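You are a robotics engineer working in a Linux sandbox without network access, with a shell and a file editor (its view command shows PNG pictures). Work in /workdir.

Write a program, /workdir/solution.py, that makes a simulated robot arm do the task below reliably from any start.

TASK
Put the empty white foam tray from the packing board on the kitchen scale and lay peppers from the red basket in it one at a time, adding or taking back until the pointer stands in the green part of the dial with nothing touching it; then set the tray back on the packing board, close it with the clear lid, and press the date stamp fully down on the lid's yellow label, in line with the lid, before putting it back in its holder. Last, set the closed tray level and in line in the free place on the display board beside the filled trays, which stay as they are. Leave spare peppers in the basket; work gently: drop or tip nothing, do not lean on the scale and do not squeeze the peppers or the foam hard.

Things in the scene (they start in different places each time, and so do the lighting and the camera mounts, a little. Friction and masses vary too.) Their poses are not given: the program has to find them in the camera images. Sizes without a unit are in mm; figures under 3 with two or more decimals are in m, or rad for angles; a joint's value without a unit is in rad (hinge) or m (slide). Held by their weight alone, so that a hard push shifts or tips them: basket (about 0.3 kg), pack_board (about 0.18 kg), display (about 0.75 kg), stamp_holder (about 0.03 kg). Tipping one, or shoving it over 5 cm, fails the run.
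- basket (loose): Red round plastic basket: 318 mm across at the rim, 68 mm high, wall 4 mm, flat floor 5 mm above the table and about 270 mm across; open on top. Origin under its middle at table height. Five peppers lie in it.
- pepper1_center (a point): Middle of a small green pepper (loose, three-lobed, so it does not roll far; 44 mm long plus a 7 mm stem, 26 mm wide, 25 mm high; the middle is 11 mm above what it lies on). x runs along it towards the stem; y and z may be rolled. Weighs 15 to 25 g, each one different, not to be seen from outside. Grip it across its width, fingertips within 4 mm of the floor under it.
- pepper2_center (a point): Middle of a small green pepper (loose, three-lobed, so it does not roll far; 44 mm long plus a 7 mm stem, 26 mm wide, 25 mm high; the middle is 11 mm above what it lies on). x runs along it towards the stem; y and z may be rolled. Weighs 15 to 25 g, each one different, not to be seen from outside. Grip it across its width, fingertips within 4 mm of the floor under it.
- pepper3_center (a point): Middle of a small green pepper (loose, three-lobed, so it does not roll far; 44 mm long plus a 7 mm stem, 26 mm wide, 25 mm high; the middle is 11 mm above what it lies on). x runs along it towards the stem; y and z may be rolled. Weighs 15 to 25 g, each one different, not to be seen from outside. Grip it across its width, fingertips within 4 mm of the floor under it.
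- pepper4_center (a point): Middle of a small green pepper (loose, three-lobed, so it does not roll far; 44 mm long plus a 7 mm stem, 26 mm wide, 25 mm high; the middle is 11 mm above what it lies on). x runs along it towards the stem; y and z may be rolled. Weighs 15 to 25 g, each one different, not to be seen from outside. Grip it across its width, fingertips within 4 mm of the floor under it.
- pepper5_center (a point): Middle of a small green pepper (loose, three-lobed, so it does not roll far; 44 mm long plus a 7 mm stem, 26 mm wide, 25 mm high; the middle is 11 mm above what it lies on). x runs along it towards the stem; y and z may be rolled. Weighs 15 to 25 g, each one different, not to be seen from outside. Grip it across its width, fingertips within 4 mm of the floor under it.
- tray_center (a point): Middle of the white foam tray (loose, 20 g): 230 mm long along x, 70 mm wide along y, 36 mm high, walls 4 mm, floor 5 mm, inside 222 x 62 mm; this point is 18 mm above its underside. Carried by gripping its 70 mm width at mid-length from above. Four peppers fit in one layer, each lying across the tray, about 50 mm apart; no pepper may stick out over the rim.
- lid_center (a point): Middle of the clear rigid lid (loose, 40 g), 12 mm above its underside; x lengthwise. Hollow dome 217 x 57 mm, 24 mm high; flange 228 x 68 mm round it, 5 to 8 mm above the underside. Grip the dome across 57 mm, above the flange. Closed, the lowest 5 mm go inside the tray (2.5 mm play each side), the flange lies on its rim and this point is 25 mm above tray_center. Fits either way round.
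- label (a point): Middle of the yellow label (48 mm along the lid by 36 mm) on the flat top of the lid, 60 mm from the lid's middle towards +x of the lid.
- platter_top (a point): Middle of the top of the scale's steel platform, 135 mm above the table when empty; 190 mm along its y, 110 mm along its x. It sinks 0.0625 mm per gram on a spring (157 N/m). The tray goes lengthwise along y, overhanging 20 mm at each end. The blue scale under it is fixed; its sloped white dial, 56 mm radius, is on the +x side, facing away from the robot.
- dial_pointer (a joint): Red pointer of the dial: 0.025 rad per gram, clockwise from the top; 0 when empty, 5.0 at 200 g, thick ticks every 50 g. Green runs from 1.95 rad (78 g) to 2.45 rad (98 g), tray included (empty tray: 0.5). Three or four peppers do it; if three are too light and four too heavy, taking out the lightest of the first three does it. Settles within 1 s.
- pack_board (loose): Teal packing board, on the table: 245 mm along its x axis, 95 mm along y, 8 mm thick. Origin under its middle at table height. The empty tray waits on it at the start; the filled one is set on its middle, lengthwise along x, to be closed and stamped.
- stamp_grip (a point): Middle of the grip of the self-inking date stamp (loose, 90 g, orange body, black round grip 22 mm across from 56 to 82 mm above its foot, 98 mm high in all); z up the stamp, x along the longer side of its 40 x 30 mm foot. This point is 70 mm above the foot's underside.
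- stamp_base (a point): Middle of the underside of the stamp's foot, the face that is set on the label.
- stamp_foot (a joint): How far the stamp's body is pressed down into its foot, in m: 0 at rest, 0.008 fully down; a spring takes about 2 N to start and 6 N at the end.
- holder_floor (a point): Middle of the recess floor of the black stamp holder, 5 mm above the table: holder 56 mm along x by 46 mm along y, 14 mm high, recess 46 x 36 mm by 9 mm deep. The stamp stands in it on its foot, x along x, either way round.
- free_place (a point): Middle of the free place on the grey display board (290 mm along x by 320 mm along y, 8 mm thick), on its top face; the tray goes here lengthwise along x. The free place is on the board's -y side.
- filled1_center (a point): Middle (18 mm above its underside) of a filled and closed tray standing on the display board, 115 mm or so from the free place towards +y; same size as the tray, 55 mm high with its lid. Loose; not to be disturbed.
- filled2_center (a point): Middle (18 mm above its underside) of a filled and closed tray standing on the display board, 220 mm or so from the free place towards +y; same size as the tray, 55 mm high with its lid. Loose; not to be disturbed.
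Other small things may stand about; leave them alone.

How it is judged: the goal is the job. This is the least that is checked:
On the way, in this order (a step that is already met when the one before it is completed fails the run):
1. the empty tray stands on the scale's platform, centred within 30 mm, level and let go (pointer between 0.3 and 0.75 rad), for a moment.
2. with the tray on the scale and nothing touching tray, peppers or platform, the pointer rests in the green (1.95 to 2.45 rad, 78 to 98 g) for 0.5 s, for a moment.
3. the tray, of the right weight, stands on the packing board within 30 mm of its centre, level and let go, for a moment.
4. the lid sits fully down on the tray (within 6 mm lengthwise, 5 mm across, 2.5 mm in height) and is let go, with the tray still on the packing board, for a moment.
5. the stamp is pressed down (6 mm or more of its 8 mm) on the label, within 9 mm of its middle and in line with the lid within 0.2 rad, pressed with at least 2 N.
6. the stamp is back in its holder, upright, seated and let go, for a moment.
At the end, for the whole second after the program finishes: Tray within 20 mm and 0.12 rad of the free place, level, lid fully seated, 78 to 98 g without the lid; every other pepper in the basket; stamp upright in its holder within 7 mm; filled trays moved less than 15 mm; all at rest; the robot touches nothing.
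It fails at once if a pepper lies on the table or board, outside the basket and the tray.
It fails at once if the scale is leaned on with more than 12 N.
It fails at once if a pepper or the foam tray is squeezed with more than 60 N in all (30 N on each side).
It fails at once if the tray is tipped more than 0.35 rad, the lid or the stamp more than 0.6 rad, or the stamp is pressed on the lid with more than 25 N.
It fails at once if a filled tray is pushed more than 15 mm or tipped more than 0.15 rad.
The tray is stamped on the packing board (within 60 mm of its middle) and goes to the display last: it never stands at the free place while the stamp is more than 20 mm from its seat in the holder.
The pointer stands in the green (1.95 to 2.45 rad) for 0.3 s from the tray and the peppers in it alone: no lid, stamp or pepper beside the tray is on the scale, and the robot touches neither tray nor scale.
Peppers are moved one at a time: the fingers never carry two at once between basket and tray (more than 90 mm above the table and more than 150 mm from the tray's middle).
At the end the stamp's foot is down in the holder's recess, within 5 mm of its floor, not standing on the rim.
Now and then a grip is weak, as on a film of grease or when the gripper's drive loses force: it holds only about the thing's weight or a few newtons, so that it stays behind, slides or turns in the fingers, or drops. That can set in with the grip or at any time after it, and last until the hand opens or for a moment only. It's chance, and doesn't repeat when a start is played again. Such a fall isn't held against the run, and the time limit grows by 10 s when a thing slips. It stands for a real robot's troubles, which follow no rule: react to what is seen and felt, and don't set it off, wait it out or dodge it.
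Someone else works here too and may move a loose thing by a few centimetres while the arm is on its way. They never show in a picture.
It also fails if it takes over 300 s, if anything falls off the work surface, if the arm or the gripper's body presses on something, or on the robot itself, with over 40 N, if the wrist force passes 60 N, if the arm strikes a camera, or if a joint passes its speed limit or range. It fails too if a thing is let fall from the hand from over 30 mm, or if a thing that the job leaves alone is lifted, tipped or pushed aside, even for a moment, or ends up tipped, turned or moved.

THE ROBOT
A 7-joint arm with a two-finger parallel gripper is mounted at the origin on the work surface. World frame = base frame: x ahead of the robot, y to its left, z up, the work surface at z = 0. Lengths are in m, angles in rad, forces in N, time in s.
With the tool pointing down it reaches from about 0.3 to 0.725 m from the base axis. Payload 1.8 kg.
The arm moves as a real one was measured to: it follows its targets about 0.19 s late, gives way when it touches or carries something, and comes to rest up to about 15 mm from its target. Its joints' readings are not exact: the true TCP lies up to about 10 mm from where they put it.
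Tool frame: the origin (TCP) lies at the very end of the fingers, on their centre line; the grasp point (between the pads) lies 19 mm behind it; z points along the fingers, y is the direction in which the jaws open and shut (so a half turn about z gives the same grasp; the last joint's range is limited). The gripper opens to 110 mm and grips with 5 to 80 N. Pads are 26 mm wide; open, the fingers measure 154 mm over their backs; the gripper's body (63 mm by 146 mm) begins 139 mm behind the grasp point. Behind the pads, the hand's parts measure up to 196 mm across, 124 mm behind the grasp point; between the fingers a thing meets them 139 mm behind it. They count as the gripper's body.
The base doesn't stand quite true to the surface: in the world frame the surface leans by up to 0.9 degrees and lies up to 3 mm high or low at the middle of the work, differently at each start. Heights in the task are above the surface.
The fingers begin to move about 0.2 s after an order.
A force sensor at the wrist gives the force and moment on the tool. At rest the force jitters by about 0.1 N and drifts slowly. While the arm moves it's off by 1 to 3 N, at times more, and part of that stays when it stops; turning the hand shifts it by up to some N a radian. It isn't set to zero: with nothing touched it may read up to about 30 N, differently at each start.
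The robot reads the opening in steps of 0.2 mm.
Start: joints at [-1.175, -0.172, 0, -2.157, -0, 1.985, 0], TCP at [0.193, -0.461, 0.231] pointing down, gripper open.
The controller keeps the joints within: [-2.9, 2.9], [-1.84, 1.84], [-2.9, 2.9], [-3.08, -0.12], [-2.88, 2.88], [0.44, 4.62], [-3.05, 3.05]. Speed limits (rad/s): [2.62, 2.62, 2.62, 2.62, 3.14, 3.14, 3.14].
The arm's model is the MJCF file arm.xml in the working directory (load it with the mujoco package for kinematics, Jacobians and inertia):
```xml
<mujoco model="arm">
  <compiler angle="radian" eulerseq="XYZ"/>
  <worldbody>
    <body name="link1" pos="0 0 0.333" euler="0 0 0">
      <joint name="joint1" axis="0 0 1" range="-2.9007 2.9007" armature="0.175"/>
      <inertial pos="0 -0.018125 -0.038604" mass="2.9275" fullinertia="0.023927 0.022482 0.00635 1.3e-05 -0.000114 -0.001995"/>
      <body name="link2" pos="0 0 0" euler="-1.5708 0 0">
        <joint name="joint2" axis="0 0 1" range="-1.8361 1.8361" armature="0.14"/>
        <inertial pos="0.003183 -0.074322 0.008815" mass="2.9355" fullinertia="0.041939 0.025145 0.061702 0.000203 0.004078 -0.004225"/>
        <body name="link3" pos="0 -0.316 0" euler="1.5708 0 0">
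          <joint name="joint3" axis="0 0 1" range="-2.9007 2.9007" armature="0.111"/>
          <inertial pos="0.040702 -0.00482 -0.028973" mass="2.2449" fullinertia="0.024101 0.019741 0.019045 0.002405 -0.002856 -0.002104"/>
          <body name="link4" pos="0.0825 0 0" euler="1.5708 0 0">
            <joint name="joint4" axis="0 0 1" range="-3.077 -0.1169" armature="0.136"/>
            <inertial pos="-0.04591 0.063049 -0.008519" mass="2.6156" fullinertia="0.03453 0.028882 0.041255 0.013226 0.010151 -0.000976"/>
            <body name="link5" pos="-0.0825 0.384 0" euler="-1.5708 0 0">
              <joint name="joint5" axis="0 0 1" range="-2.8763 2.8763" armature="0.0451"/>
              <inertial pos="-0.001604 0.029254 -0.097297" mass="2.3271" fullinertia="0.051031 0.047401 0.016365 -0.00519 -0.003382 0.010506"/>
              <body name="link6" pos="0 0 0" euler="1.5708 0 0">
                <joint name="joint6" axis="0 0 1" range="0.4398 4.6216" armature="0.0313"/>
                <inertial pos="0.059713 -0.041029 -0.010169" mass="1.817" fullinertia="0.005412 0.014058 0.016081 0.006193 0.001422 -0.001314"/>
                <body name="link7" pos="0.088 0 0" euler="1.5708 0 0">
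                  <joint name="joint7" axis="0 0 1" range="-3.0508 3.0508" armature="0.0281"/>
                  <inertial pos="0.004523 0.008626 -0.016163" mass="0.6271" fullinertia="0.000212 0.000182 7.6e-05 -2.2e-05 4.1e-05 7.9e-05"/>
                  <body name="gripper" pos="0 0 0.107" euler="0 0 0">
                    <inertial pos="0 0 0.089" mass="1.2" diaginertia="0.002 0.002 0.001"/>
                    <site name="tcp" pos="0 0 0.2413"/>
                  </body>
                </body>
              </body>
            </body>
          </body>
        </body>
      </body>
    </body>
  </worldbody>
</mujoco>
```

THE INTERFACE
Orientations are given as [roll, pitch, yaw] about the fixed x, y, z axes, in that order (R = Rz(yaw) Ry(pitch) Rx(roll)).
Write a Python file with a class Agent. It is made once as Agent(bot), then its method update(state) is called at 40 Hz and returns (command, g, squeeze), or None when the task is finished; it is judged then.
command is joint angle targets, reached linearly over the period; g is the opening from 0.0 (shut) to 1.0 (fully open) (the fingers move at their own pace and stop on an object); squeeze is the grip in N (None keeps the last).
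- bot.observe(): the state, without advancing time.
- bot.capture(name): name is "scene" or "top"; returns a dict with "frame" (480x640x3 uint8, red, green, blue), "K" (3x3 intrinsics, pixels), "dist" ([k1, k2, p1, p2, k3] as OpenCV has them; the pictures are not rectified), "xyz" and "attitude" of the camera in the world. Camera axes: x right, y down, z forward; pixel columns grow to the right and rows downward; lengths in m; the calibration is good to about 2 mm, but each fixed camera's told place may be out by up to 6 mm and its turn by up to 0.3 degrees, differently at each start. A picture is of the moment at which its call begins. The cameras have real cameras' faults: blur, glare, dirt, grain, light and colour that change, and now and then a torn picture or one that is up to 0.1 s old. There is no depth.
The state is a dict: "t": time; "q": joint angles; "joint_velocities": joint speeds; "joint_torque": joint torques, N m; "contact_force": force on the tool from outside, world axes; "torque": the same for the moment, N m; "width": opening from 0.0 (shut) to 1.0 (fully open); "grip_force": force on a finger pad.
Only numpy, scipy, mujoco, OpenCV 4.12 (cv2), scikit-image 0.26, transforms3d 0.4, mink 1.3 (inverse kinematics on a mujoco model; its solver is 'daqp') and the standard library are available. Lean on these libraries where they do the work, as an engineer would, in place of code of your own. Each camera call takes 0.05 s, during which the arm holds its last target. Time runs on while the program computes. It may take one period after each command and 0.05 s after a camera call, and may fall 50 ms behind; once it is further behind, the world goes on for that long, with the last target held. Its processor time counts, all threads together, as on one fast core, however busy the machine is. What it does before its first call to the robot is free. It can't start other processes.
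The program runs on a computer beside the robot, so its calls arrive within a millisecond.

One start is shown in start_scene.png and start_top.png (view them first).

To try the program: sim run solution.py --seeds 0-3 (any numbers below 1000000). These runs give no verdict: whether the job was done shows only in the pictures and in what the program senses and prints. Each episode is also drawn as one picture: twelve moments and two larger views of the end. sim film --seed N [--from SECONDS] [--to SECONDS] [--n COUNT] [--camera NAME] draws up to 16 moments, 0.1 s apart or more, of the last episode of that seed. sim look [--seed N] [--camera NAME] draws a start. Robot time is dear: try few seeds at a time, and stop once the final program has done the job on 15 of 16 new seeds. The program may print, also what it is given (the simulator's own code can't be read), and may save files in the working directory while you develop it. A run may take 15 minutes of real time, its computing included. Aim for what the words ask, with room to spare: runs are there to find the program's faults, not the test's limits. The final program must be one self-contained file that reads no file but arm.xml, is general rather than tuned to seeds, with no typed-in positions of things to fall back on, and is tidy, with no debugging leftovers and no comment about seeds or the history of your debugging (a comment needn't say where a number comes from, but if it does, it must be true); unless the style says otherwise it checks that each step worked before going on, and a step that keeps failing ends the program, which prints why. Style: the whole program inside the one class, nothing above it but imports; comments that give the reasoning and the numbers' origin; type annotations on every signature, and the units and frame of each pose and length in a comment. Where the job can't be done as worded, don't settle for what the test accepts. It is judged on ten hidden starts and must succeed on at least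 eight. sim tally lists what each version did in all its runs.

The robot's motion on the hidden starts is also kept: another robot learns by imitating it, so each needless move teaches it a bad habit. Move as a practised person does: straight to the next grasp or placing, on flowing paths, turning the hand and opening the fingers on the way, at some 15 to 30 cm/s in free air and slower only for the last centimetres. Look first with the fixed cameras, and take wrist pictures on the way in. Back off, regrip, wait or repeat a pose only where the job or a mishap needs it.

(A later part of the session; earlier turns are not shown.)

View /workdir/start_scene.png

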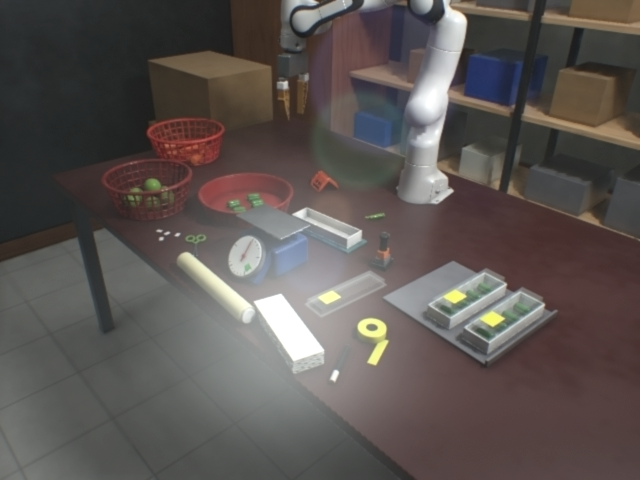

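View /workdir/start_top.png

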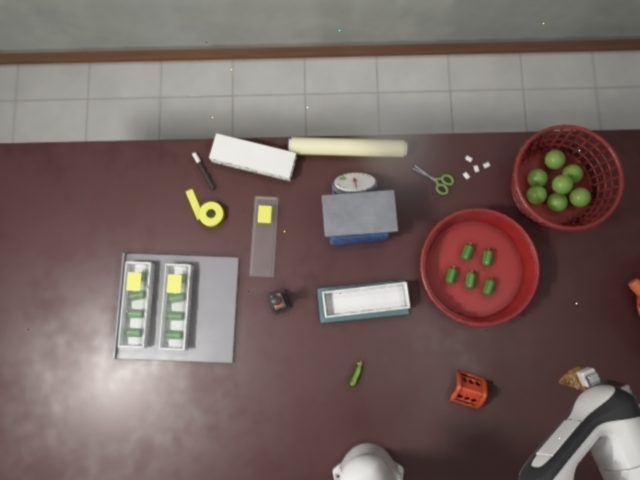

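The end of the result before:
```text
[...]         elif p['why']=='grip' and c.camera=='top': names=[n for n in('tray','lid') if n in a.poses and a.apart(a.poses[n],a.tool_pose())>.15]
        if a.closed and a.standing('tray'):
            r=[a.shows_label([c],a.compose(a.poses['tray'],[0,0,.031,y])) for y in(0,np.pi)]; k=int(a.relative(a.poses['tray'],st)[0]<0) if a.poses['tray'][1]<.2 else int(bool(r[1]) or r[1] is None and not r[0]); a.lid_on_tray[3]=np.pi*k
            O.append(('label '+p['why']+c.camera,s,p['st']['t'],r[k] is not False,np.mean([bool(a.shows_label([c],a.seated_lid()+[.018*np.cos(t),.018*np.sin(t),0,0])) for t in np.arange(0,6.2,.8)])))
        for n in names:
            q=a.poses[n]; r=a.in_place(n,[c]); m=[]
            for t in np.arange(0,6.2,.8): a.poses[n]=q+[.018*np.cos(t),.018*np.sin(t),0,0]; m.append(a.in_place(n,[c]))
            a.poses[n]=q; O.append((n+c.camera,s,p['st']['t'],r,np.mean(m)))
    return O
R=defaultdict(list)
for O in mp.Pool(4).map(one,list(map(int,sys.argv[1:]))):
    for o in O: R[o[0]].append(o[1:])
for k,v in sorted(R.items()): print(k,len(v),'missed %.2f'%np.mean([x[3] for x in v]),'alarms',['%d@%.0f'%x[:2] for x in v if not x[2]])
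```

```bash
cd /workdir/dev && cat p3.py
```

```bash
cd /workdir/dev && cat p1.py p2.py v.py sa.py; ls ../data; ls
```

```text
    # ------------------------------------------------------------------ geometry

    @staticmethod
    def turn(vector: Any) -> ndarray:
        """Rotation matrix of a rotation vector (rad)."""
        return cv2.Rodrigues(np.asarray(vector, float))[0]

    @staticmethod
    def nearest(angle: float, reference: float, period: float = np.pi) -> float:
        """The angle plus whole periods that is nearest the reference (all rad)."""
        return angle - period * round((angle - reference) / period)

    def compose(self, pose: ndarray, local: Any) -> ndarray:
        """Pose of `local`, [x, y, z, yaw] in the upright frame at `pose`."""
        return pose + np.r_[self.turn([0, 0, pose[3]]) @ np.asarray(local[:3]), local[3]]

    def relative(self, pose: ndarray, other: ndarray) -> ndarray:
        """The pose `other` as [x, y, z, yaw] in the upright frame at `pose`."""
        step = other - pose
        return np.r_[step[:3] @ self.turn([0, 0, pose[3]]), step[3]]

    @staticmethod
    def apart(a: ndarray, b: ndarray) -> float:
        """Horizontal distance (m) between two poses."""
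        return float(np.hypot(*(a[:2] - b[:2])))

    def table_frame(self) -> tuple[ndarray, ndarray]:
        """Origin (m) and axes of the table frame in the world frame."""
        roll, pitch, height = self.calibration[self.TABLE]
        axes = self.turn([roll, pitch, 0])
        return self.PIVOT - axes @ self.PIVOT + [0, 0, height], axes

    def camera_frame(self, camera: str) -> tuple[ndarray, ndarray]:
        """Calibrated position (m) and axes of a camera in the table frame."""
        position, axes, _ = self.cameras[camera]
        error = self.calibration[self.CAMERA[camera]]
        origin, table = self.table_frame()
        return (position + error[:3] - origin) @ table, table.T @ self.turn(error[3:]) @ axes

    def tool_frame(self, q: ndarray) -> tuple[ndarray, ndarray, ndarray]:
        """Calibrated position (m), axes and Jacobian of the tool, table frame, at readings q."""
        self.data.qpos[:] = q + self.calibration[self.JOINTS]
        mujoco.mj_kinematics(self.model, self.data)
        mujoco.mj_comPos(self.model, self.data)
        linear, angular = np.zeros((2, 3, 7))
        mujoco.mj_jacSite(self.model, self.data, linear, angular, 0)
        origin, table = self.table_frame()
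        return ((self.data.site_xpos[0] - origin) @ table,
                table.T @ self.data.site_xmat[0].reshape(3, 3),
                np.vstack([table.T @ linear, table.T @ angular]))

    def tool_pose(self, q: ndarray | None = None) -> ndarray:
        """Pose of the tool at readings q (rad), by default the present ones."""
        q = self.state["q"] if q is None else q
        position, axes, _ = self.tool_frame(q)
        yaw = self.nearest(np.arctan2(axes[1, 0], axes[0, 0]), q[0] - q[6], 2 * np.pi)
        return np.r_[position, yaw]

    def project(self, camera: str, points: ndarray) -> ndarray:
        """Pixels (column, row) of points (m, table frame)."""
        eye, axes = self.camera_frame(camera)
        rays = (points - eye) @ (axes @ self.cameras[camera][2].T)
        return rays[..., :2] / rays[..., 2:]

    # ------------------------------------------------------------------ shapes

    @staticmethod
    def line(a: Any, b: Any, piece: float = 0.016) -> ndarray:
        """Edge pieces, about `piece` m long, from a to b (m, own frame)."""
        a, b = np.array(a), np.array(b)
        count = max(2, round(np.linalg.norm(b - a) / piece))
        step = (b - a) / (count + 0.4)  # keeps off the corners, which blur rounds
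        return np.array([[a + (i + 0.7) * step, step / 2] for i in range(count)])

    def outline(self, length: float, width: float, z: float, x: float = 0.0) -> ndarray:
        """Edge pieces of a level rectangle whose middle is at (x, 0, z) (m, own frame)."""
        corners = [(x + i * length / 2, j * width / 2, z)
                   for i, j in ((1, 1), (-1, 1), (-1, -1), (1, -1))]
        return np.vstack([self.line(corners[i - 1], corners[i]) for i in range(4)])

    def uprights(self, length: float, width: float, bottom: float, top: float) -> ndarray:
        """Edge pieces of the four upright edges of a centred box (m, own frame)."""
        return np.vstack([self.line((x, y, bottom), (x, y, top))
                          for x in (-length / 2, length / 2) for y in (-width / 2, width / 2)])

    @staticmethod
    def circle(radius: float, z: float, count: int) -> ndarray:
        """Edge pieces of a circle round the z axis (m, own frame)."""
        half = np.pi * radius / count
        return np.array([[(radius * np.cos(a), radius * np.sin(a), z),
                          (-half * np.sin(a), half * np.cos(a), 0)]
                         for a in np.linspace(0, 2 * np.pi, count, endpoint=False)])

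    @staticmethod
    def box(length: float, width: float, bottom: float, top: float) -> tuple:
        """Low and high corner of a centred box (m, own frame)."""
        return (-length / 2, -width / 2, bottom), (length / 2, width / 2, top)

    def make_shapes(self) -> dict[str, Shape]:
        """The things' shapes (m, own frames), sized as in the task unless noted."""
        label = self.outline(0.048, 0.036, self.LID_HEIGHT, self.LABEL_OFFSET)
        # The height of the stamp's foot and the sizes of its body and knob are fitted to pictures.
        foot, body = (0.040, 0.030, 0, 0.0265), (0.036, 0.025, 0.0265, 0.050)
        posts = [(0.011, 0.050, 0.085), (0.0135, 0.085, 0.095)]
        holder, seated = (0.056, 0.046, 0, 0.014), np.array([0, 0, self.FLOOR, self.FLOOR])
        tray = 0.230, 0.070, 0, self.TRAY_HEIGHT
        return {
            "display": self.Shape(self.outline(0.290, 0.320, self.BOARD_TOP)),
            "basket": self.Shape(self.circle(0.159, 0.068, 60)),
            # The scale's solid stops short of the platter, which sinks under the tray.
            "scale": self.Shape(self.outline(0.110, 0.190, self.PLATTER_TOP),
                                [self.box(0.110, 0.190, 0, self.PLATTER_TOP - 0.012)]),
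            "board": self.Shape(self.outline(0.245, 0.095, self.BOARD_TOP)),
            # Even from above, the foot of the tray's near wall shows beside its rim.
            "tray": self.Shape(np.vstack([self.outline(*tray[:2], z) for z in (self.TRAY_HEIGHT, 0)]),
                               [self.box(*tray)], [self.uprights(*tray)]),
            # The label counts twice: its edges are far sharper than those of clear plastic.
            "lid": self.Shape(np.vstack([self.outline(0.228, 0.068, 0.0065), label, label]),
                              [self.box(0.217, 0.057, 0, self.LID_HEIGHT)],
                              [self.outline(0.217, 0.057, self.LID_HEIGHT)]),
            "stamp": self.stack([foot, body], posts),
            "holder": self.stack([holder], []),
            # The stamp standing in its holder.
            "stand": self.stack([holder, foot + seated + [0, 0, 0.009, 0], body + seated],
                                list(posts + seated[1:])),
        }

    def stack(self, blocks: list, posts: list) -> Shape:
        """Shape of centred blocks (length, width, bottom, top; m), lowest first, under posts."""
        sides = [self.uprights(*block) for block in blocks] + [self.outline(*blocks[0][:3])]
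        return self.Shape(np.vstack([self.outline(x, y, top) for x, y, _, top in blocks]),
                          [self.box(*block) for block in blocks], sides, posts)

    def hand_shape(self, picture: Picture) -> Shape:
        """The hand as it was in a picture; sizes (m, tool frame) are fitted to pictures of it."""
        if picture.camera == "top":
            # From above only the wrist's dark, slanting cap shows; joint 7 does not turn it.
            cap = self.circle(1, 0, 24) @ np.array([[0.0337, 0, 0.0088], [0, 0.0333, 0], [0, 0, 0]])
            cap[:, 0] += [0.0015, 0, -0.4184]
            return self.Shape(cap @ self.turn([0, 0, picture.q[6]]))
        body = 0.0469, 0.144, -0.230, -0.160
        mount = 0.0274, 0.0288, -0.1468, -0.1226  # the white block at the root of each finger
        block = np.vstack([self.outline(*mount[:2], z) for z in mount[2:]] + [self.uprights(*mount)])
        half, tip, taper = 0.013, 0.0028, 0.427  # a finger's half width, tip thickness, and its slope
        edges, solids = [self.outline(*body[:2], body[3]), self.uprights(*body)], [self.box(*body)]
        for side in (-1, 1):
            pad = side * (picture.opening / 2 + 0.0006)
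            place = np.array([0, pad + side * 0.0266, 0])
            edges += [block + [place, 0 * place], self.line((-half, pad, -0.0013), (half, pad, -0.0013))]
            solids.append(self.box(*mount) + place)
            for x in (-half, half):  # the pad's long edges, and those of the finger's back
                edges += [self.line((x, pad, 0), (x, pad, -0.115)),
                          self.line((x, pad + side * tip, 0), (x, pad + side * (tip + taper * 0.07), -0.07))]
            for height in (0.001, 0.015, 0.03, 0.05, 0.07):  # the wedge, as steps
                near, far = sorted((pad, pad + side * (tip + taper * height)))
                solids.append(((-half, near, -0.12), (half, far, -height)))
        return self.Shape(np.vstack(edges), solids)

    # ------------------------------------------------------------------ pictures

    def capture(self, camera: str, frames: int = 1) -> Picture:
        """Take a picture; of three or more frames the median is used, which drops a torn one."""
        state = self.bot.observe()
        shots = [self.bot.capture(camera) for _ in range(frames)]
        intrinsics, distortion = np.array(shots[0]["K"]), np.array(shots[0]["dist"])
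        self.cameras[camera] = np.array(shots[0]["xyz"]), euler2mat(*shots[0]["attitude"]), intrinsics
        stack = np.array([shot["frame"] for shot in shots])
        pixels = stack.sum(0, dtype=np.float32)
        if frames > 2:
            pixels -= stack.min(0) + stack.max(0).astype(np.float32)
            frames -= 2
        pixels = cv2.GaussianBlur(pixels / frames, (0, 0), 0.5)
        if distortion.any():
            pixels = cv2.undistort(pixels, intrinsics, distortion)
        steps = np.linalg.norm(pixels[162:400:4, ::4] - pixels[160:398:4, ::4], axis=2) / 2
        return self.Picture(camera, pixels, state["q"], state["width"] * self.STROKE,
                            0.5 + 2 * float(np.median(steps)))

    def capture_both(self, frames: int = 1) -> list[Picture]:
        """A top picture and a scene picture, in that order."""
        return [self.capture("top", frames), self.capture("scene", frames)]

    @staticmethod
    def sample(image: ndarray, at: ndarray, method: int = cv2.INTER_LINEAR) -> ndarray:
        """The image's values on a two-dimensional array of pixels (column, row)."""
        return cv2.remap(image, at.astype(np.float32), None, method)

    def edge_directions(self, picture: Picture) -> ndarray:
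        """Per pixel, cosine and sine of twice the gradient's direction, and the way to more green.

        Any clear edge counts the same, whatever its contrast, so exposure matters little.
        """
        if picture.directions is None:
            dx, dy = (cv2.Sobel(picture.pixels, -1, i, 1 - i, scale=1 / 8) for i in (1, 0))
            xx, yy, xy = (cv2.transform(a * b, np.ones((1, 3))) for a, b in ((dx, dx), (dy, dy), (dx, dy)))
            power = xx + yy
            scale = 0.5 * power + 0.7 * cv2.blur(power, (5, 5)) + picture.grain ** 2
            size = np.sqrt(3 * power)
            parts = xx - yy, 2 * xy, dx[..., 1] * size, dy[..., 1] * size
            picture.directions = cv2.merge([part / scale for part in parts])
        return picture.directions

    @staticmethod
    def behind(points: ndarray, eye: ndarray, solids: list, origin: ndarray, axes: ndarray,
               margin: float) -> ndarray:
        """Which points (m) are hidden from the eye by boxes grown by `margin` (m)."""
        if not solids:
            return np.zeros(len(points), bool)
        starts, rays = (points - origin) @ axes, (eye - points) @ axes + 1e-12
        corners = np.array(solids) + [[-margin], [margin]]
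        low, high = ((corners[:, i, None] - starts) / rays for i in (0, 1))
        enter, leave = np.minimum(low, high).max(2), np.maximum(low, high).min(2)
        return (leave > np.maximum(enter, 0)).any(0)

    def hidden(self, picture: Picture, points: ndarray, name: str) -> ndarray:
        """Which points (m) of the thing `name` are hidden by the robot or by another thing."""
        eye, _ = self.camera_frame(picture.camera)
        tip, axes, _ = self.tool_frame(picture.q)
        # The arm as a chain of balls (middle, radius; m), sized to cover it in pictures.
        shoulder, elbow, wrist = self.data.xpos[[2, 4, 5]]
        _, across, along = self.data.xmat[5].reshape(3, 3).T
        chains = [(shoulder, elbow, 0.11), (wrist - 0.38 * along, wrist - 0.2 * along, 0.08),
                  (wrist - 0.2 * along + 0.06 * across, wrist + 0.08 * across, 0.07),
                  (wrist + 0.04 * across, wrist - 0.01 * across, 0.07)]
        if name != "hand":
            chains += [(tip + axes @ [0, 0, -0.26], tip + axes @ [0, 0, -0.41], 0.058),
                       (tip + axes @ [0.03, 0.03, -0.27], tip + axes @ [0.05, 0.05, -0.27], 0.042)]
        balls = np.vstack([np.linspace(np.r_[a, r], np.r_[b, r], 5) for a, b, r in chains])
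        rays, offsets = points - eye, balls[:, :3] - eye
        ranges = np.linalg.norm(rays, axis=1, keepdims=True)
        depths = rays @ offsets.T / ranges
        covered = (((offsets ** 2).sum(1) - depths ** 2 < balls[:, 3] ** 2) & (depths < ranges)).any(1)
        if name != "hand":
            pad = picture.opening / 2
            hand = [self.box(0.063, 0.150, -0.24, -0.158)]
            for thickness, end in ((0.012, 0), (0.024, -0.025), (0.040, -0.055)):
                hand += [((-0.012, pad, -0.158), (0.012, pad + thickness, end)),
                         ((-0.012, -pad - thickness, -0.158), (0.012, -pad, end))]
            covered |= self.behind(points, eye, hand, tip, axes, 0.003)
            if self.held:
                pose = self.compose(self.tool_pose(picture.q), self.held.offset)
                solid = self.box(*self.GRIPS[self.held.kind].size, 0, self.height_of(self.held.kind))
                covered |= self.behind(points, eye, [solid], pose[:3], self.turn([0, 0, pose[3]]), 0.003)
        for other in ("scale", "tray", "stand"):
            if self.standing(other) and other != name and (name, other) not in self.NESTED:
                pose = self.poses[other]
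                covered |= self.behind(points, eye, self.shapes[other].solids, pose[:3],
                                       self.turn([0, 0, pose[3]]), 0.004)
        return covered

    def visible_edges(self, picture: Picture, name: str, origin: ndarray, axes: ndarray,
                      alone: bool = False) -> tuple[ndarray, ndarray, ndarray]:
        """A thing's edge pieces that the camera can see, ignoring other things if `alone`.

        Returns their middles (m, table frame), and middles and half extents in pixels.
        """
        shape = self.hand_shape(picture) if name == "hand" else self.shapes[name]
        eye, _ = self.camera_frame(picture.camera)
        edges = [shape.edges] + (shape.sides if picture.camera == "scene" else [])
        for radius, bottom, top in shape.posts:  # a cylinder's outline depends on the viewpoint
            x, y, _ = (eye - origin) @ axes
            x, y = np.array([-y, x]) * radius / np.hypot(x, y)
            edges += [self.line((s * x, s * y, bottom), (s * x, s * y, top), 0.008) for s in (-1, 1)]
        edges = np.vstack(edges) @ axes.T
        points = edges[:, 0] + origin
        middles = self.project(picture.camera, points)
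        halves = self.project(picture.camera, points + edges[:, 1]) - middles
        seen = ~self.behind(points, eye, shape.solids, origin, axes, -0.0003)
        seen &= np.linalg.norm(halves, axis=1) > 0.6  # an edge seen end on has no direction
        if not alone:
            seen &= ~self.hidden(picture, points, name)
        return points[seen], middles[seen], halves[seen]

    def looks_pale(self, picture: Picture, name: str) -> bool:
        """Whether a thing's edges are brighter on the inside, which tells them from shadows' edges."""
        return picture.camera == "top" and name in self.PALE

    @staticmethod
    def edge_signature(halves: ndarray, pale: bool = False) -> ndarray:
        """What edge_directions shows on edges that run along `halves` (pixels)."""
        inward = np.arctan2(-halves[:, 0], halves[:, 1])  # outlines run anticlockwise
        share = 0.45 * pale
        return np.c_[(1 - share) * np.c_[np.cos(2 * inward), np.sin(2 * inward)],
                     share * np.c_[np.cos(inward), np.sin(inward)]]

    @staticmethod
    def grid(middle: ndarray, counts: Any, step: float) -> ndarray:
        """Level grid of points (m), `counts` steps of `step` m to each side of `middle`."""
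        cells = np.mgrid[-counts[0]:counts[0] + 1, -counts[1]:counts[1] + 1, 0:1]
        return middle[:3] + step * np.moveaxis(cells[..., 0], 0, 2)

    def search(self, pictures: list[Picture], name: str, around: ndarray, span: Any, yaws: ndarray,
               taken: tuple = (), alone: bool = False) -> Generator[None, None, list[ndarray]]:
        """The four likeliest poses of a shape within `span` (m along x, y) of the pose `around`."""
        step = 0.003  # m, about a pixel
        counts = np.ceil(np.broadcast_to(span, 2) / step).astype(int)
        edges = self.shapes[name].edges[:, 0]
        plane = around[:3] + [0, 0, edges[0, 2] if name == "tray" else np.median(edges[:, 2])]
        border = int((np.linalg.norm(edges[:, :2], axis=1).max() + 2.5 * np.ptp(edges[:, 2])) / step) + 4
        # Each picture is flattened onto the shape's level, once for each of 32 directions of edge.
        ways, flats = self.circle(1, 0, 32)[:, 0, :2], []
        for picture in pictures:
            at = self.project(picture.camera, self.grid(plane, counts + border, step))
            signatures = self.edge_signature(ways, self.looks_pale(picture, name)).astype(np.float32)
            flats.append(np.tensordot(signatures, self.sample(self.edge_directions(picture), at), (1, 2)))
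        places = self.grid(around, counts, step)
        best, best_yaw = np.full((2, *places.shape[:2]), -1, np.float32)
        for index, yaw in enumerate(yaws):
            if index % 3 == 2 and self.moving():
                yield
            scores, total = np.zeros_like(best), 4
            for picture, flat in zip(pictures, flats):
                points, _, halves = self.visible_edges(picture, name, around[:3], self.turn([0, 0, yaw]), alone)
                eye, _ = self.camera_frame(picture.camera)
                points = eye + (points - eye) * (plane[2] - eye[2]) / (points[:, 2:] - eye[2])
                cells = np.rint((points - plane)[:, :2] / step).astype(int) + border
                directions = np.rint(np.arctan2(halves[:, 1], halves[:, 0]) * 16 / np.pi).astype(int)
                for (i, j), direction in zip(cells.clip(0, 2 * border), directions):
                    scores += flat[direction, i:i + scores.shape[0], j:j + scores.shape[1]]
                total += len(points)
            best_yaw[scores > best * total] = yaw
            best = np.maximum(best, scores / total)
        best[~self.allowed(places, taken)] = -1
        return [np.r_[places[peak], best_yaw[peak]] for peak in self.peaks(best, 4, 12 if alone else 2)]

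    @staticmethod
    def peaks(scores: ndarray, count: int, gap: int) -> list[tuple]:
        """The indices of the `count` highest scores that lie `gap` cells or more apart."""
        peaks = []
        for _ in range(count):
            _, _, _, (column, row) = cv2.minMaxLoc(scores)
            peaks.append((row, column))
            scores = cv2.circle(scores.copy(), (column, row), gap, -2, cv2.FILLED)
        return peaks

    def outside(self, places: ndarray, taken: Any) -> ndarray:
        """Which places (m) lie outside all the areas taken: (pose, half length, half width in m)."""
        outside = np.ones(places.shape[:-1], bool)
        for pose, length, width in taken:
            local = np.abs((places - pose[:3]) @ self.turn([0, 0, pose[3]]))
            outside &= (local[..., 0] > length) | (local[..., 1] > width)
        return outside

    def allowed(self, places: ndarray, taken: Any) -> ndarray:
        """Which places (m) are within the arm's reach, or nearly, and outside the areas taken."""
        distance = np.linalg.norm(places[..., :2], axis=-1)
        return (distance > 0.27) & (distance < 0.76) & self.outside(places, taken)

    def rarity(self, halves: ndarray) -> ndarray:
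        """Weights of edge pieces: rare directions count extra, lest a long thing slide lengthwise."""
        signature = self.edge_signature(halves)
        return ((signature @ signature.T > 0.8).sum(1) + 2) ** -0.5

    def shift_scores(self, picture: Picture, name: str, middles: ndarray, halves: ndarray,
                     radius: int) -> tuple[ndarray, ndarray]:
        """All shifts up to `radius` (pixels), and how well each lays edge pieces on the picture."""
        shifts = np.mgrid[-radius:radius + 1, -radius:radius + 1].reshape(2, -1).T
        found = self.sample(self.edge_directions(picture), middles + shifts[:, None])
        scores = (found * self.edge_signature(halves, self.looks_pale(picture, name))).sum(2) @ self.rarity(halves)
        return shifts, cv2.GaussianBlur(scores.reshape(2 * radius + 1, -1), (0, 0), 0.8).ravel()

    def measure_edges(self, picture: Picture, name: str, middles: ndarray, halves: ndarray, normals: ndarray,
                      reach: float) -> tuple[ndarray, ndarray, ndarray]:
        """Find the edge nearest each piece, within about `reach` pixels along its normal.

        Returns the offsets (pixels), their trust (0 to 1) and which side is brighter (-1 to 1).
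        """
        offsets = np.arange(-4, 4.01, 0.25)
        at = (middles[:, None, None] + offsets[:, None, None] * normals[:, None, None]
              + np.linspace(-0.8, 0.8, 5)[:, None] * halves[:, None, None])
        profiles = self.sample(picture.pixels, at.reshape(len(at), -1, 2), cv2.INTER_CUBIC)
        profiles = profiles.reshape(len(at), len(offsets), 5, 3).mean(2)
        slopes, offsets = (profiles[:, 6:] - profiles[:, :-6]) / 1.5, offsets[4:-4]
        strength = np.linalg.norm(slopes, axis=2)
        left, middle, right = strength[:, :-2], strength[:, 1:-1], strength[:, 2:]
        peaks = middle * ((middle > left) & (middle >= right))
        if self.looks_pale(picture, name):
            peaks *= slopes[:, 1:-1, 1] < 0  # the normals point outward
        pick = np.arange(len(at)), (peaks * np.exp(-0.5 * (offsets / reach) ** 2)).argmax(1)
        fine = 0.125 * (right - left)[pick] / np.maximum((2 * middle - left - right)[pick], 1e-6)
        trust = peaks[pick] ** 2 / (peaks[pick] ** 2 + picture.grain ** 2)
        brighter = slopes[:, 1:-1].sum(2)[pick] / (np.sqrt(3) * middle[pick] + 1e-6)
        return offsets[pick[1]] + fine.clip(-0.25, 0.25), trust, brighter

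    def fit(self, pictures: list[Picture], name: str, pose: ndarray, learn: bool = False,
            slack: int = 0, freedom: Any = (0.01, 0.01, 0.0001, 0.2), hint: Any = (0, 0)) -> Fit:
        """Fit a shape to the pictures' edges, starting within `slack` + 2 pixels of it.

        `freedom` is the prior spread of the pose (m, rad). With `learn`, the calibration is
        adjusted along with the pose, and kept if the fit is good. For the name "hand" the joint
        readings give the place, and `pose` is only a small shift added to it. `hint` is how far
        (pixels) from its expected place the scene picture shows the shape.
        """
        size, start = len(self.calibration), self.calibration.copy()
        # Unknowns: calibration, pose, and per picture three errors common to all its edges
        # (pixels): a shift in column and row, and how far bright areas bleed into dark ones.
        # From the side, thin rims and lit walls mislead, so the top view has the say on a pose.
        shifts = [0.15 if learn or picture.camera == "top" else 0.5 for picture in pictures]
        # The basket's rim is so thin that either side of it may show, so it counts for less.
        doubt = 3 if name == "basket" and learn else 1
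        spreads = np.r_[np.full(size, 1e-6), freedom, doubt * np.ravel([(shift, shift, 0.4) for shift in shifts])]
        prior = np.diag(spreads ** -2.0)
        if learn:
            prior[:size, :size] = self.information
        change, found = np.zeros(len(spreads)), pose
        for reach in (2.0, 1.2, 0.8):
            rows, misses, trusts, rarities = [], [], [], []
            for index, picture in enumerate(pictures):
                origin, axes = found[:3], self.turn([0, 0, found[3]])
                if name == "hand":
                    tip, axes, jacobian = self.tool_frame(picture.q)
                    origin = origin + tip
                points, middles, halves = self.visible_edges(picture, name, origin, axes)
                if len(points) < 4:
                    continue
                normals = halves[:, ::-1] * [-1, 1] / np.linalg.norm(halves, axis=1, keepdims=True)
                shift = np.multiply(hint, picture.camera == "scene")
                if slack:
                    shifts, scores = self.shift_scores(picture, name, middles + shift, halves, slack)
                    shift = shift + shifts[scores.argmax()]
                offsets, trust, brighter = self.measure_edges(picture, name, middles + shift, halves, normals, reach)
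                # How many pixels each edge moves along its normal per m that its point moves.
                nudged = self.project(picture.camera, points[:, None] + 1e-4 * np.eye(3))
                gain = ((nudged - middles[:, None]) * normals[:, None]).sum(2) / 1e-4
                row = np.zeros((len(points), len(spreads)))
                eye, _ = self.camera_frame(picture.camera)
                row[:, self.CAMERA[picture.camera]] = -np.c_[gain, np.cross(points - eye, gain)]
                twist = np.c_[gain, np.cross(points - origin, gain)]
                if name == "hand":
                    row[:, self.JOINTS] = twist @ jacobian
                else:
                    row[:, self.TABLE] = np.c_[np.cross(points - self.PIVOT, gain)[:, :2], gain[:, 2]]
                row[:, size:size + 4] = twist[:, [0, 1, 2, 5]]
                misses.append(offsets + normals @ shift + row @ change)
                bleed = np.ones(len(points)) if name == "basket" else brighter  # its radius is in doubt
                row[:, size + 4 + 3 * index:size + 7 + 3 * index] = np.c_[normals, bleed]
                rows.append(row)
                trusts.append(trust)
                rarities.extend(self.rarity(halves))
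            if not rows:
                self.calibration = start
                return self.Fit(pose, 0.0)
            rows, misses, trusts = np.vstack(rows), np.concatenate(misses), np.concatenate(trusts)
            weights = trusts
            for tolerance in (1.5 * reach, reach, 0.7 * reach, 0.7 * reach):  # pixels, Cauchy loss
                weighted = rows.T * weights / 0.3 ** 2  # an edge is good to about 0.3 pixels
                normal = prior + weighted @ rows
                change = np.linalg.solve(normal, weighted @ misses)
                weights = trusts / (1 + ((misses - rows @ change) / tolerance) ** 2)
            self.calibration, found = start + change[:size], pose + change[size:size + 4]
            slack, hint = 0, (0, 0)
        result = self.Fit(found, weights @ rarities / max(sum(rarities), 8))  # a few edges prove little
        learnt, self.calibration = self.calibration, start
        if learn and result.support > self.FOUND:
            self.recalibrate(learnt, np.linalg.inv(np.linalg.inv(normal)[:size, :size]))
        return result

    def recalibrate(self, calibration: ndarray, information: ndarray) -> None:
        """Adopt a better calibration while at rest; noted poses keep their place in the top picture."""
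        old_eye, old_axes = self.camera_frame("top")
        self.calibration, self.information = calibration, information
        eye, axes = self.camera_frame("top")
        turn = axes @ old_axes.T
        noted = [(pose, self.shapes[name].edges[0, 0, 2]) for name, pose in self.poses.items()]
        for pose, height in noted + [(pose, 0.0) for pose in self.spares + self.strays]:
            point = pose[:3] + [0, 0, height]
            ray = turn @ (point - old_eye)
            pose[:2] = (eye + ray * (point[2] - eye[2]) / ray[2])[:2]
            pose[3] += turn[1, 0]
        self.halt()
```

```text
from collections import Counter, deque
from collections.abc import Callable, Generator
from dataclasses import dataclass, field, replace
from operator import attrgetter
from typing import Any

import cv2
import mink
import mujoco
import numpy as np
from numpy import ndarray
from scipy.optimize import least_squares, minimize
from scipy.special import expit
from transforms3d.euler import euler2mat


class Agent:
    """Weighs peppers into a foam tray, closes it, stamps it and puts it on display.

    Units are m, rad, s and N; weights are in g. Other units are named where they occur.

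    Frames:
      table  the world frame, tilted and raised so that the work surface is z = 0.
             Every position is in this frame unless its comment names another.
      own    fixed to a thing: origin in the middle of its underside, z up.
      tool   origin at the fingertips, z along the fingers, y along the jaws' travel.
    A "pose" is [x, y, z, yaw] (m, rad; table frame) of an upright thing's own frame, or of
    the tool frame pointing straight down. The "stand" is the holder with the stamp in it.

    The lid has 2.5 mm of play, while cameras, joint readings and table are each out by about
    10 mm. So one Kalman filter estimates all those errors from what the job shows anyway: the
    things seen by both cameras, the hand seen while it grips, and the heights felt by touch.

    The job is a generator that yields once per control period. It only queues strokes, and
    `update` follows them, so the job can look and think while the arm is moving.
    """

    # Sizes from the task (m; heights above the table or above the thing's own underside).
    BOARD_TOP = 0.008
    PLATTER_TOP = 0.135
    FLOOR = 0.005  # thickness of the floor of basket, tray and stamp holder alike
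    TRAY_HEIGHT = 0.036
    LID_SEAT = 0.031  # closed lid's underside above the tray's: the rim less the 5 mm skirt
    LID_HEIGHT = 0.024
    LABEL_OFFSET = 0.060
    STROKE = 0.110  # the jaws' full opening
    SINK = 0.0625e-3  # m per g, the platter's spring
    DIAL_GAIN = 0.025  # rad per g
    GREEN = (78.0, 98.0)  # g
    TRAY_GRAMS = 20.0
    # Fitted to pictures: the pointer's hub (m, scale's frame) and the dial's lean from upright (rad).
    DIAL_HUB = np.array([0.1083, 0.0, 0.066])
    DIAL_LEAN = 0.70
    # The tray's pose in the frame of each thing it is set on. The free place is 115 mm beside the
    # first filled tray, which pictures show about 5 mm off the display's middle.
    TRAY_PLACES = {"scale": (0, 0, PLATTER_TOP, np.pi / 2), "board": (0, 0, BOARD_TOP, 0),
                   "display": (0, -0.110, BOARD_TOP, 0)}
    SLOTS = (-0.024, 0.024, -0.072, 0.072)  # m along the tray; inner ones first, for its balance

    # Layout of the calibration vector: each camera's shift (m) and turn (rad), the joints'
    # zero errors (rad), and the table's roll, pitch (rad) and height (m); world axes.
    CAMERA = {"top": slice(0, 6), "scene": slice(6, 12)}
    JOINTS = slice(12, 19)
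    TABLE = slice(19, 22)
    # Prior spreads, about half the bounds that the task states.
    PRIOR = np.r_[([0.003] * 3 + [0.0035] * 3) * 2, [0.003] * 4, [0.005] * 3, 0.008, 0.008, 0.002]
    # The joints' zero errors (rad) as the filter finds them on average on this arm.
    USUAL = np.r_[np.zeros(12), 0.002, 0.007, -0.002, -0.002, 0.021, 0.005, 0.009, np.zeros(3)]
    PIVOT = np.array([0.51, 0.0, 0.0])  # m, world: middle of the reach, where TABLE applies
    EXACT = (0.0002,) * 4  # m, rad: prior spread of a pose that is as good as known
    AREA = np.array([0.45, 0.0, 0.0, 0.0])  # pose and half size (m) of the part of the table
    AREA_SPAN = np.array([0.31, 0.65])  # that is searched: all that is ahead and within reach
    BLUR = 0.9  # pixels, the cameras' blur as seen on thin lines
    FOUND = 0.4  # share of its edges that a thing must show to count as seen
    PALE = ("display", "scale", "board", "tray", "lid")  # seen from above, greener or brighter than their ground
    # (inner, outer): things that lie in or on another's solid, which must not count as hiding them.
    NESTED = {("lid", "tray"), ("pepper", "tray"), ("holder", "stand"), ("stamp", "stand")}

    # The arm's response, fitted to logged moves: springs and dampers at the joints (N m/rad,
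    # N m s/rad) and at the flange (N/m, N m/rad; N s/m, N m s/rad), dry friction (N m), steady
    # loads at the joints (N m) and the flange (N), and the delay (s) of a command's effect.
    JOINT_SPRING = np.diag([42.0, 30, 50, 25.5, 35, 25, 10])
    JOINT_DAMPER = np.diag([6.0, 7.4, 5.7, 5.6, 3.8, 1.9, 1.2])
    FLANGE_SPRING = np.diag([400.0] * 3 + [15.0] * 3)
    FLANGE_DAMPER = np.diag([35.4] * 3 + [1.95] * 3)
    FRICTION = np.array([0.83, 1.06, 0.65, 0.91, 0.89, 0.77, 0.35])
    JOINT_LOAD = np.array([0.30, -0.91, 0.20, 0.41, 0.12, 0.04, 0.0])
    FLANGE_LOAD = np.array([-1.24, -0.15, -1.53])
    DELAY = 0.092
    PERIOD = 0.025  # s

    CRUISE, CLIMB = 0.25, 0.19  # m/s in free air: across, and up or down
    SETTLE, CREEP = 0.04, 0.016  # m/s for the last millimetres: to a known height, and into contact
    CLEARANCE = 0.014  # m kept over things in the way
    ROUNDING = 0.012  # m of extra height, which lets an arc's corners be round
    OVERSHOOT = 0.007  # m below its expected height that a support is still felt for
    SPIN = 1.5  # rad/s, the hand's turning: half the last joint's limit
    RAMP = 0.45  # s to gather or lose speed, which keeps accelerations under 0.1 g

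    @dataclass
    class Grip:
        """How a kind of thing is gripped."""

        size: tuple[float, float]  # its length and width (m)
        width: float  # m, the opening read on it; the soft pads give 1 to 4 mm
        height: float  # m, the fingertips above its underside
        opening: float  # m, to come down with
        slack: float  # m to open by on letting go
        squeeze: float  # N; for foam and peppers half or less of the 30 N that they bear

    GRIPS = {"tray": Grip((0.230, 0.070), 0.069, 0.007, 0.100, 0.014, 15.0),
             "pepper": Grip((0.058, 0.026), 0.023, 0.0015, 0.040, 0.010, 12.0),
             "lid": Grip((0.228, 0.068), 0.055, 0.011, 0.085, 0.020, 20.0),
             "stamp": Grip((0.040, 0.030), 0.022, 0.057, 0.065, 0.022, 40.0)}

    class Mishap(Exception):
        """Something did not go as planned; the message says what."""

    class LeftBehind(Mishap):
        """A mishap after which everything is still where it was known to be."""

    @dataclass
    class Shape:
        """What a thing looks like (m, own frame)."""

        edges: ndarray  # (n, 2, 3): middle and half extent of short pieces of visible edge
        solids: list = field(default_factory=list)  # opaque boxes, (low corner, high corner)
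        sides: list = field(default_factory=list)  # more edges, which only show from the side
        posts: list = field(default_factory=list)  # upright cylinders, (radius, bottom, top)

    @dataclass
    class Picture:
        """A camera picture and the robot's readings at that moment."""

        camera: str
        pixels: ndarray  # float RGB, 0 to 255
        q: ndarray  # rad
        opening: float  # m
        grain: float  # grey levels per pixel: gradients weaker than this are mostly noise
        directions: ndarray | None = None  # see edge_directions

    @dataclass
    class Fit:
        """A shape fitted to pictures."""

        pose: ndarray
        support: float  # share of the unhidden edges that were found, 0 to 1

    @dataclass(eq=False)
    class Stroke:
        """A straight move. Strokes that overlap in time add up to a flowing path."""

        start: float  # s
        span: float  # s that it would take at full speed
        ramp: float  # s to gather and to lose that speed
        step: ndarray  # [x, y, z, yaw] (m, rad; table frame)

        @property
        def end(self) -> float:
            """When (s) it is over."""
            return self.start + self.span + self.ramp

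    @dataclass
    class Held:
        """The thing between the fingers."""

        kind: str
        offset: ndarray  # its pose in the upright frame at the tool
        width: float  # m, the jaws' opening on it
        q: ndarray  # rad, the joint readings when it was gripped
        level: float  # m, the height of what it then lay on
        refuge: ndarray  # the tool pose at which to put it down after a mishap
        slipped: bool = False  # whether the grip has been felt to weaken

    @dataclass(eq=False)
    class Packed:
        """A pepper in the tray."""

        place: ndarray  # its pose in the tray's frame
        grams: float | None = None  # None until the dial has shown it

    def __init__(self, bot: Any) -> None:
        self.bot = bot
        self.model = mujoco.MjModel.from_xml_path("arm.xml")
        self.data = mujoco.MjData(self.model)
        self.configuration = mink.Configuration(self.model)
        self.reach_task = mink.FrameTask("tcp", "site", position_cost=1.0, orientation_cost=0.5)
        # The spare degree of freedom goes to keeping joint 3 at zero: elbow straight up.
        self.elbow_task = mink.PostureTask(self.model, cost=np.eye(7)[2])
        self.elbow_task.set_target(np.zeros(7))
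        self.limits = [mink.ConfigurationLimit(self.model, min_distance_from_limits=0.08)]
        self.shapes = self.make_shapes()

        self.calibration = self.USUAL.copy()
        self.information = np.diag(self.PRIOR ** -2.0)  # inverse of the calibration's covariance
        self.cameras: dict[str, tuple] = {}  # told position (m), axes (world frame) and intrinsics
        self.first: dict[str, Agent.Picture] = {}  # each camera's first picture
        self.poses: dict[str, ndarray] = {}  # where things stand, or stood before they were gripped
        self.lid_home = np.zeros(4)  # the lid's first pose
        self.lid_on_tray = np.zeros(4)  # its pose in the tray's frame, once it is seated
        self.spares: list[ndarray] = []  # poses of the peppers in the basket
        self.strays: list[ndarray] = []  # poses of peppers that have fallen elsewhere
        self.dropped_at: ndarray | None = None  # the tool pose at which a thing last fell
        self.packed: list[Agent.Packed] = []
        self.reading = self.TRAY_GRAMS  # g, the tray's weight as last read
        self.reading_doubt = 0.0  # g by which that reading may be out
        self.weighed = self.stamped = self.floor_felt = self.lid_doubted = False
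        self.held: Agent.Held | None = None
        self.opening, self.squeeze = self.STROKE, 15.0  # m, N
        self.last_opening = self.STROKE  # m, the opening last come down with
        self.next_opening: tuple[float, float] | None = None  # when (s) to go to which opening (m)

        self.state = bot.observe()
        self.configuration.update(self.state["q"] + self.calibration[self.JOINTS])
        self.clock = 0.0  # s, the strokes' time, which the arm follows DELAY late
        self.origin = self.tool_pose()  # the pose to which the strokes add up
        self.strokes: list[Agent.Stroke] = []
        self.path: deque = deque(maxlen=12)  # the latest times, joint angles and speeds asked for
        self.ease = np.zeros(7)  # rad, a fading offset that starts each path where the arm really is
        self.trim = np.zeros(7)  # rad, integrated tracking error
        self.forces: deque = deque(maxlen=24)  # recent wrist force readings (N, world axes)
        self.unloaded = 0.0  # N, the upward reading just before the last touch
        self.job = self.run()

    def update(self, state: dict) -> tuple[ndarray, float, float] | None:
        """Advance the job by one period and return the command, or None when it is over."""
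        before, self.state = self.state["t"], state
        self.forces.append(state["contact_force"])
        try:
            next(self.job)
        except StopIteration:
            return None
        except self.Mishap as mishap:
            print(f"Giving up: {mishap}.")
            return None
        self.state = self.bot.observe()  # looking takes time
        # After a long think the strokes go on where they were, instead of jumping ahead.
        self.clock += np.clip(self.state["t"] - before, self.PERIOD, 3 * self.PERIOD)
        if self.next_opening and self.clock >= self.next_opening[0]:
            self.opening, self.next_opening = self.next_opening[1], None
        return self.servo(), self.opening / self.STROKE, self.squeeze

from u import *
import time
src=open('p1.py').read()+open('p5.py').read()+open('p6.py').read()+open('p3.py').read()+open('p4.py').read()
exec(src)
class Bot:
    def __init__(s,d): s.d=d; s.i={'top':0,'scene':0}
    def observe(s): return s.d['st'][-1] if isinstance(s.d['st'],list) else s.d['st']
    def capture(s,c): s.i[c]+=1; return s.d[c][(s.i[c]-1)%len(s.d[c])]
class V(Agent):
    def __init__(s,d):
        s.bot=Bot(d); s.model=m; s.data=mujoco.MjData(m); s.calibration=s.USUAL.copy(); s.information=np.diag(s.PRIOR**-2.); s.cameras={}; s.poses={}; s.spares=[]; s.strays=[]; s.held=None; s.shapes=s.make_shapes(); s.state=s.bot.observe()
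    def peaks(s,sc,n,g):
        r=Agent.peaks(sc,n,g)
        if g==25: s.mer=np.array([sc[k] for k in r])
        return r
    def halt(s): pass
    def moving(s): return False
def run(g):
    try:
        while 1: next(g)
    except StopIteration as e: return e.value
def overlay(a,pic,items,c,w,h,k,gain=True):
    u=a.project(pic.camera,np.array(c,float)).astype(int); x,y=np.clip(u[0]-w//2,0,640-w),np.clip(u[1]-h//2,0,480-h)
    im=crop(pic.pixels,x,y,w,h,k); lo,hi=np.percentile(im,[.5,99.5]); im=np.clip((im-lo)/(hi-lo),0,1)**.7*255; im=np.ascontiguousarray(im.astype(np.uint8))
    for n,p in items:
        o,R=(a.tool_frame(pic.q)[:2]) if n=='hand' else (p[:3],a.turn([0,0,p[3]]))
        _,M,H=a.visible_edges(pic,n,o,R)
        for mm,hh in zip(M,H):
            f=lambda v:tuple((((v-[x,y]+.5)*k-.5)*16).astype(int).tolist())
            cv2.line(im,f(mm-hh*.5),f(mm+hh*.5),(0,255,255),1,cv2.LINE_AA,4)
    return im
def survey(a):
    run(a.survey()); return a.first['top'],a.first['scene'],0
if __name__=='__main__':
    I=[];S=[];P=pickle.load(open('stampP.pkl','rb'))
    for s in range(16):
        a=V(load(s)); t=time.process_time(); top,sc,out=survey(a); print(s,round(time.process_time()-t,2),*[a.poses[k][[0,1,3]] for k in a.poses],a.calibration[12:]*1e3)
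        F=[]
        for y in(.01,.115):
            d=a.poses['display']; p=run(a.search([top],'tray',a.compose(d,[0,y,.008,0]),.02,d[3]+np.arange(-.1,.1,.02),(),True))[0]; F.append(a.relative(d,p)[:2])
        t=time.process_time(); r=[a.read_pointer(p) for p in(top,sc)]; t1=time.process_time(); a.look_in_basket(top); t2=time.process_time()
        print('    stamp',a.poses['stand']-P[s],'dial',np.ravel(r),'pep',np.array([a.nearest(p[3],0,2*np.pi) for p in a.spares]),*F,round(t1-t,3),round(t2-t1,3))
from v import *
import sys,multiprocessing as mp
np.set_printoptions(precision=2,linewidth=220)
def one(s):
    a=V(load(s)); t=time.process_time()
    try: top,sc,_=survey(a)
    except Exception as e: return s,repr(e),None,None
    t=time.process_time()-t; z=(a.calibration-a.USUAL)/a.PRIOR
    sup=' '.join('%s %d/%d'%(k[:3],*[100*a.fit([c],k,p,freedom=a.EXACT).support for c in(top,sc)]) for k,p in a.poses.items())
    bad=[k+'/'+c.camera for k in a.poses for c in(top,sc) if not a.in_place(k,[c]) and k!='board']
    r=np.ravel([a.read_pointer(c) for c in(top,sc)])
    ims=[overlay(a,top,list(a.poses.items()),[.52,.1,.0],430,190,2),overlay(a,sc,list(a.poses.items()),[.52,.15,.0],430,190,2)]
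    ex=[overlay(a,c,[('stand',a.poses['stand'])],a.poses['stand'][:3]+[0,0,.04],34,48,4) for c in(top,sc)]
    return s,'%.1fs z%.1f %s pep %d dial %s dy %.2f %s'%(t,abs(z).max(),sup,len(a.spares),r,a.nearest(a.poses['display'][3],0,2*np.pi),round(float(a.mer[0]/a.mer[1]),1)),ims,(a.poses,z,a.spares,ex)
if __name__=='__main__':
    R=mp.Pool(4).map(one,range(56))
    for r in R: print(r[0],r[1])
    pickle.dump(R,open('/tmp/sa.pkl','wb')); Z=np.array([r[3][1] for r in R if r[3]]); print(Z.mean(0),'\n',Z.std(0))
    save('/tmp/c.png',tile([i for r in R if r[3] for i in r[3][3]],14))
    for k in R[0][3][0]:
        P=np.array([r[3][0][k][:2] for r in R if r[3]]); print(k,P.min(0),P.max(0))
mv_14782.pkl
mv_14822.pkl
r1.pkl
r105
r11
r14
r16
r17
r18
r19
r2
r20
r203
r207
r21
r22
r23
r24
r28
r29
r3
r4
r46
r5
r50
r7
r8
r9
r93
r94
r95
r96
s0.pkl
s1.pkl
s10.pkl
s11.pkl
s12.pkl
s13.pkl
s14.pkl
s15.pkl
s16.pkl
s17.pkl
s18.pkl
s19.pkl
s2.pkl
s20.pkl
s21.pkl
s22.pkl
s23.pkl
s24.pkl
s25.pkl
s26.pkl
s27.pkl
s28.pkl
s29.pkl
s3.pkl
s30.pkl
s31.pkl
s32.pkl
s33.pkl
s34.pkl
s35.pkl
s36.pkl
s37.pkl
s38.pkl
s39.pkl
s4.pkl
s40.pkl
s41.pkl
s42.pkl
s43.pkl
s44.pkl
s45.pkl
s46.pkl
s47.pkl
s48.pkl
s49.pkl
s5.pkl
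s50.pkl
s51.pkl
s52.pkl
s53.pkl
s54.pkl
s55.pkl
s6.pkl
s7.pkl
s8.pkl
s9.pkl
cal.py
cmp.py
dl.py
ed.py
ev.py
fo.py
gi.sh
go.sh
gp.sh
grab.py
hb.py
hb2.py
hz.py
ident.py
ident2.py
ident3.py
inj.py
ip.py
lab.py
lint.py
logged.py
mv.py
p1.py
p2.py
p3.py
p4.py
p5.py
p6.py
plant.py
pp.py
probe.py
pv.py
rl.py
sa.py
sb.py
sc.py
show.py
st.py
stampP.pkl
sv.py
tail.py
tv.py
u.py
v.py
```

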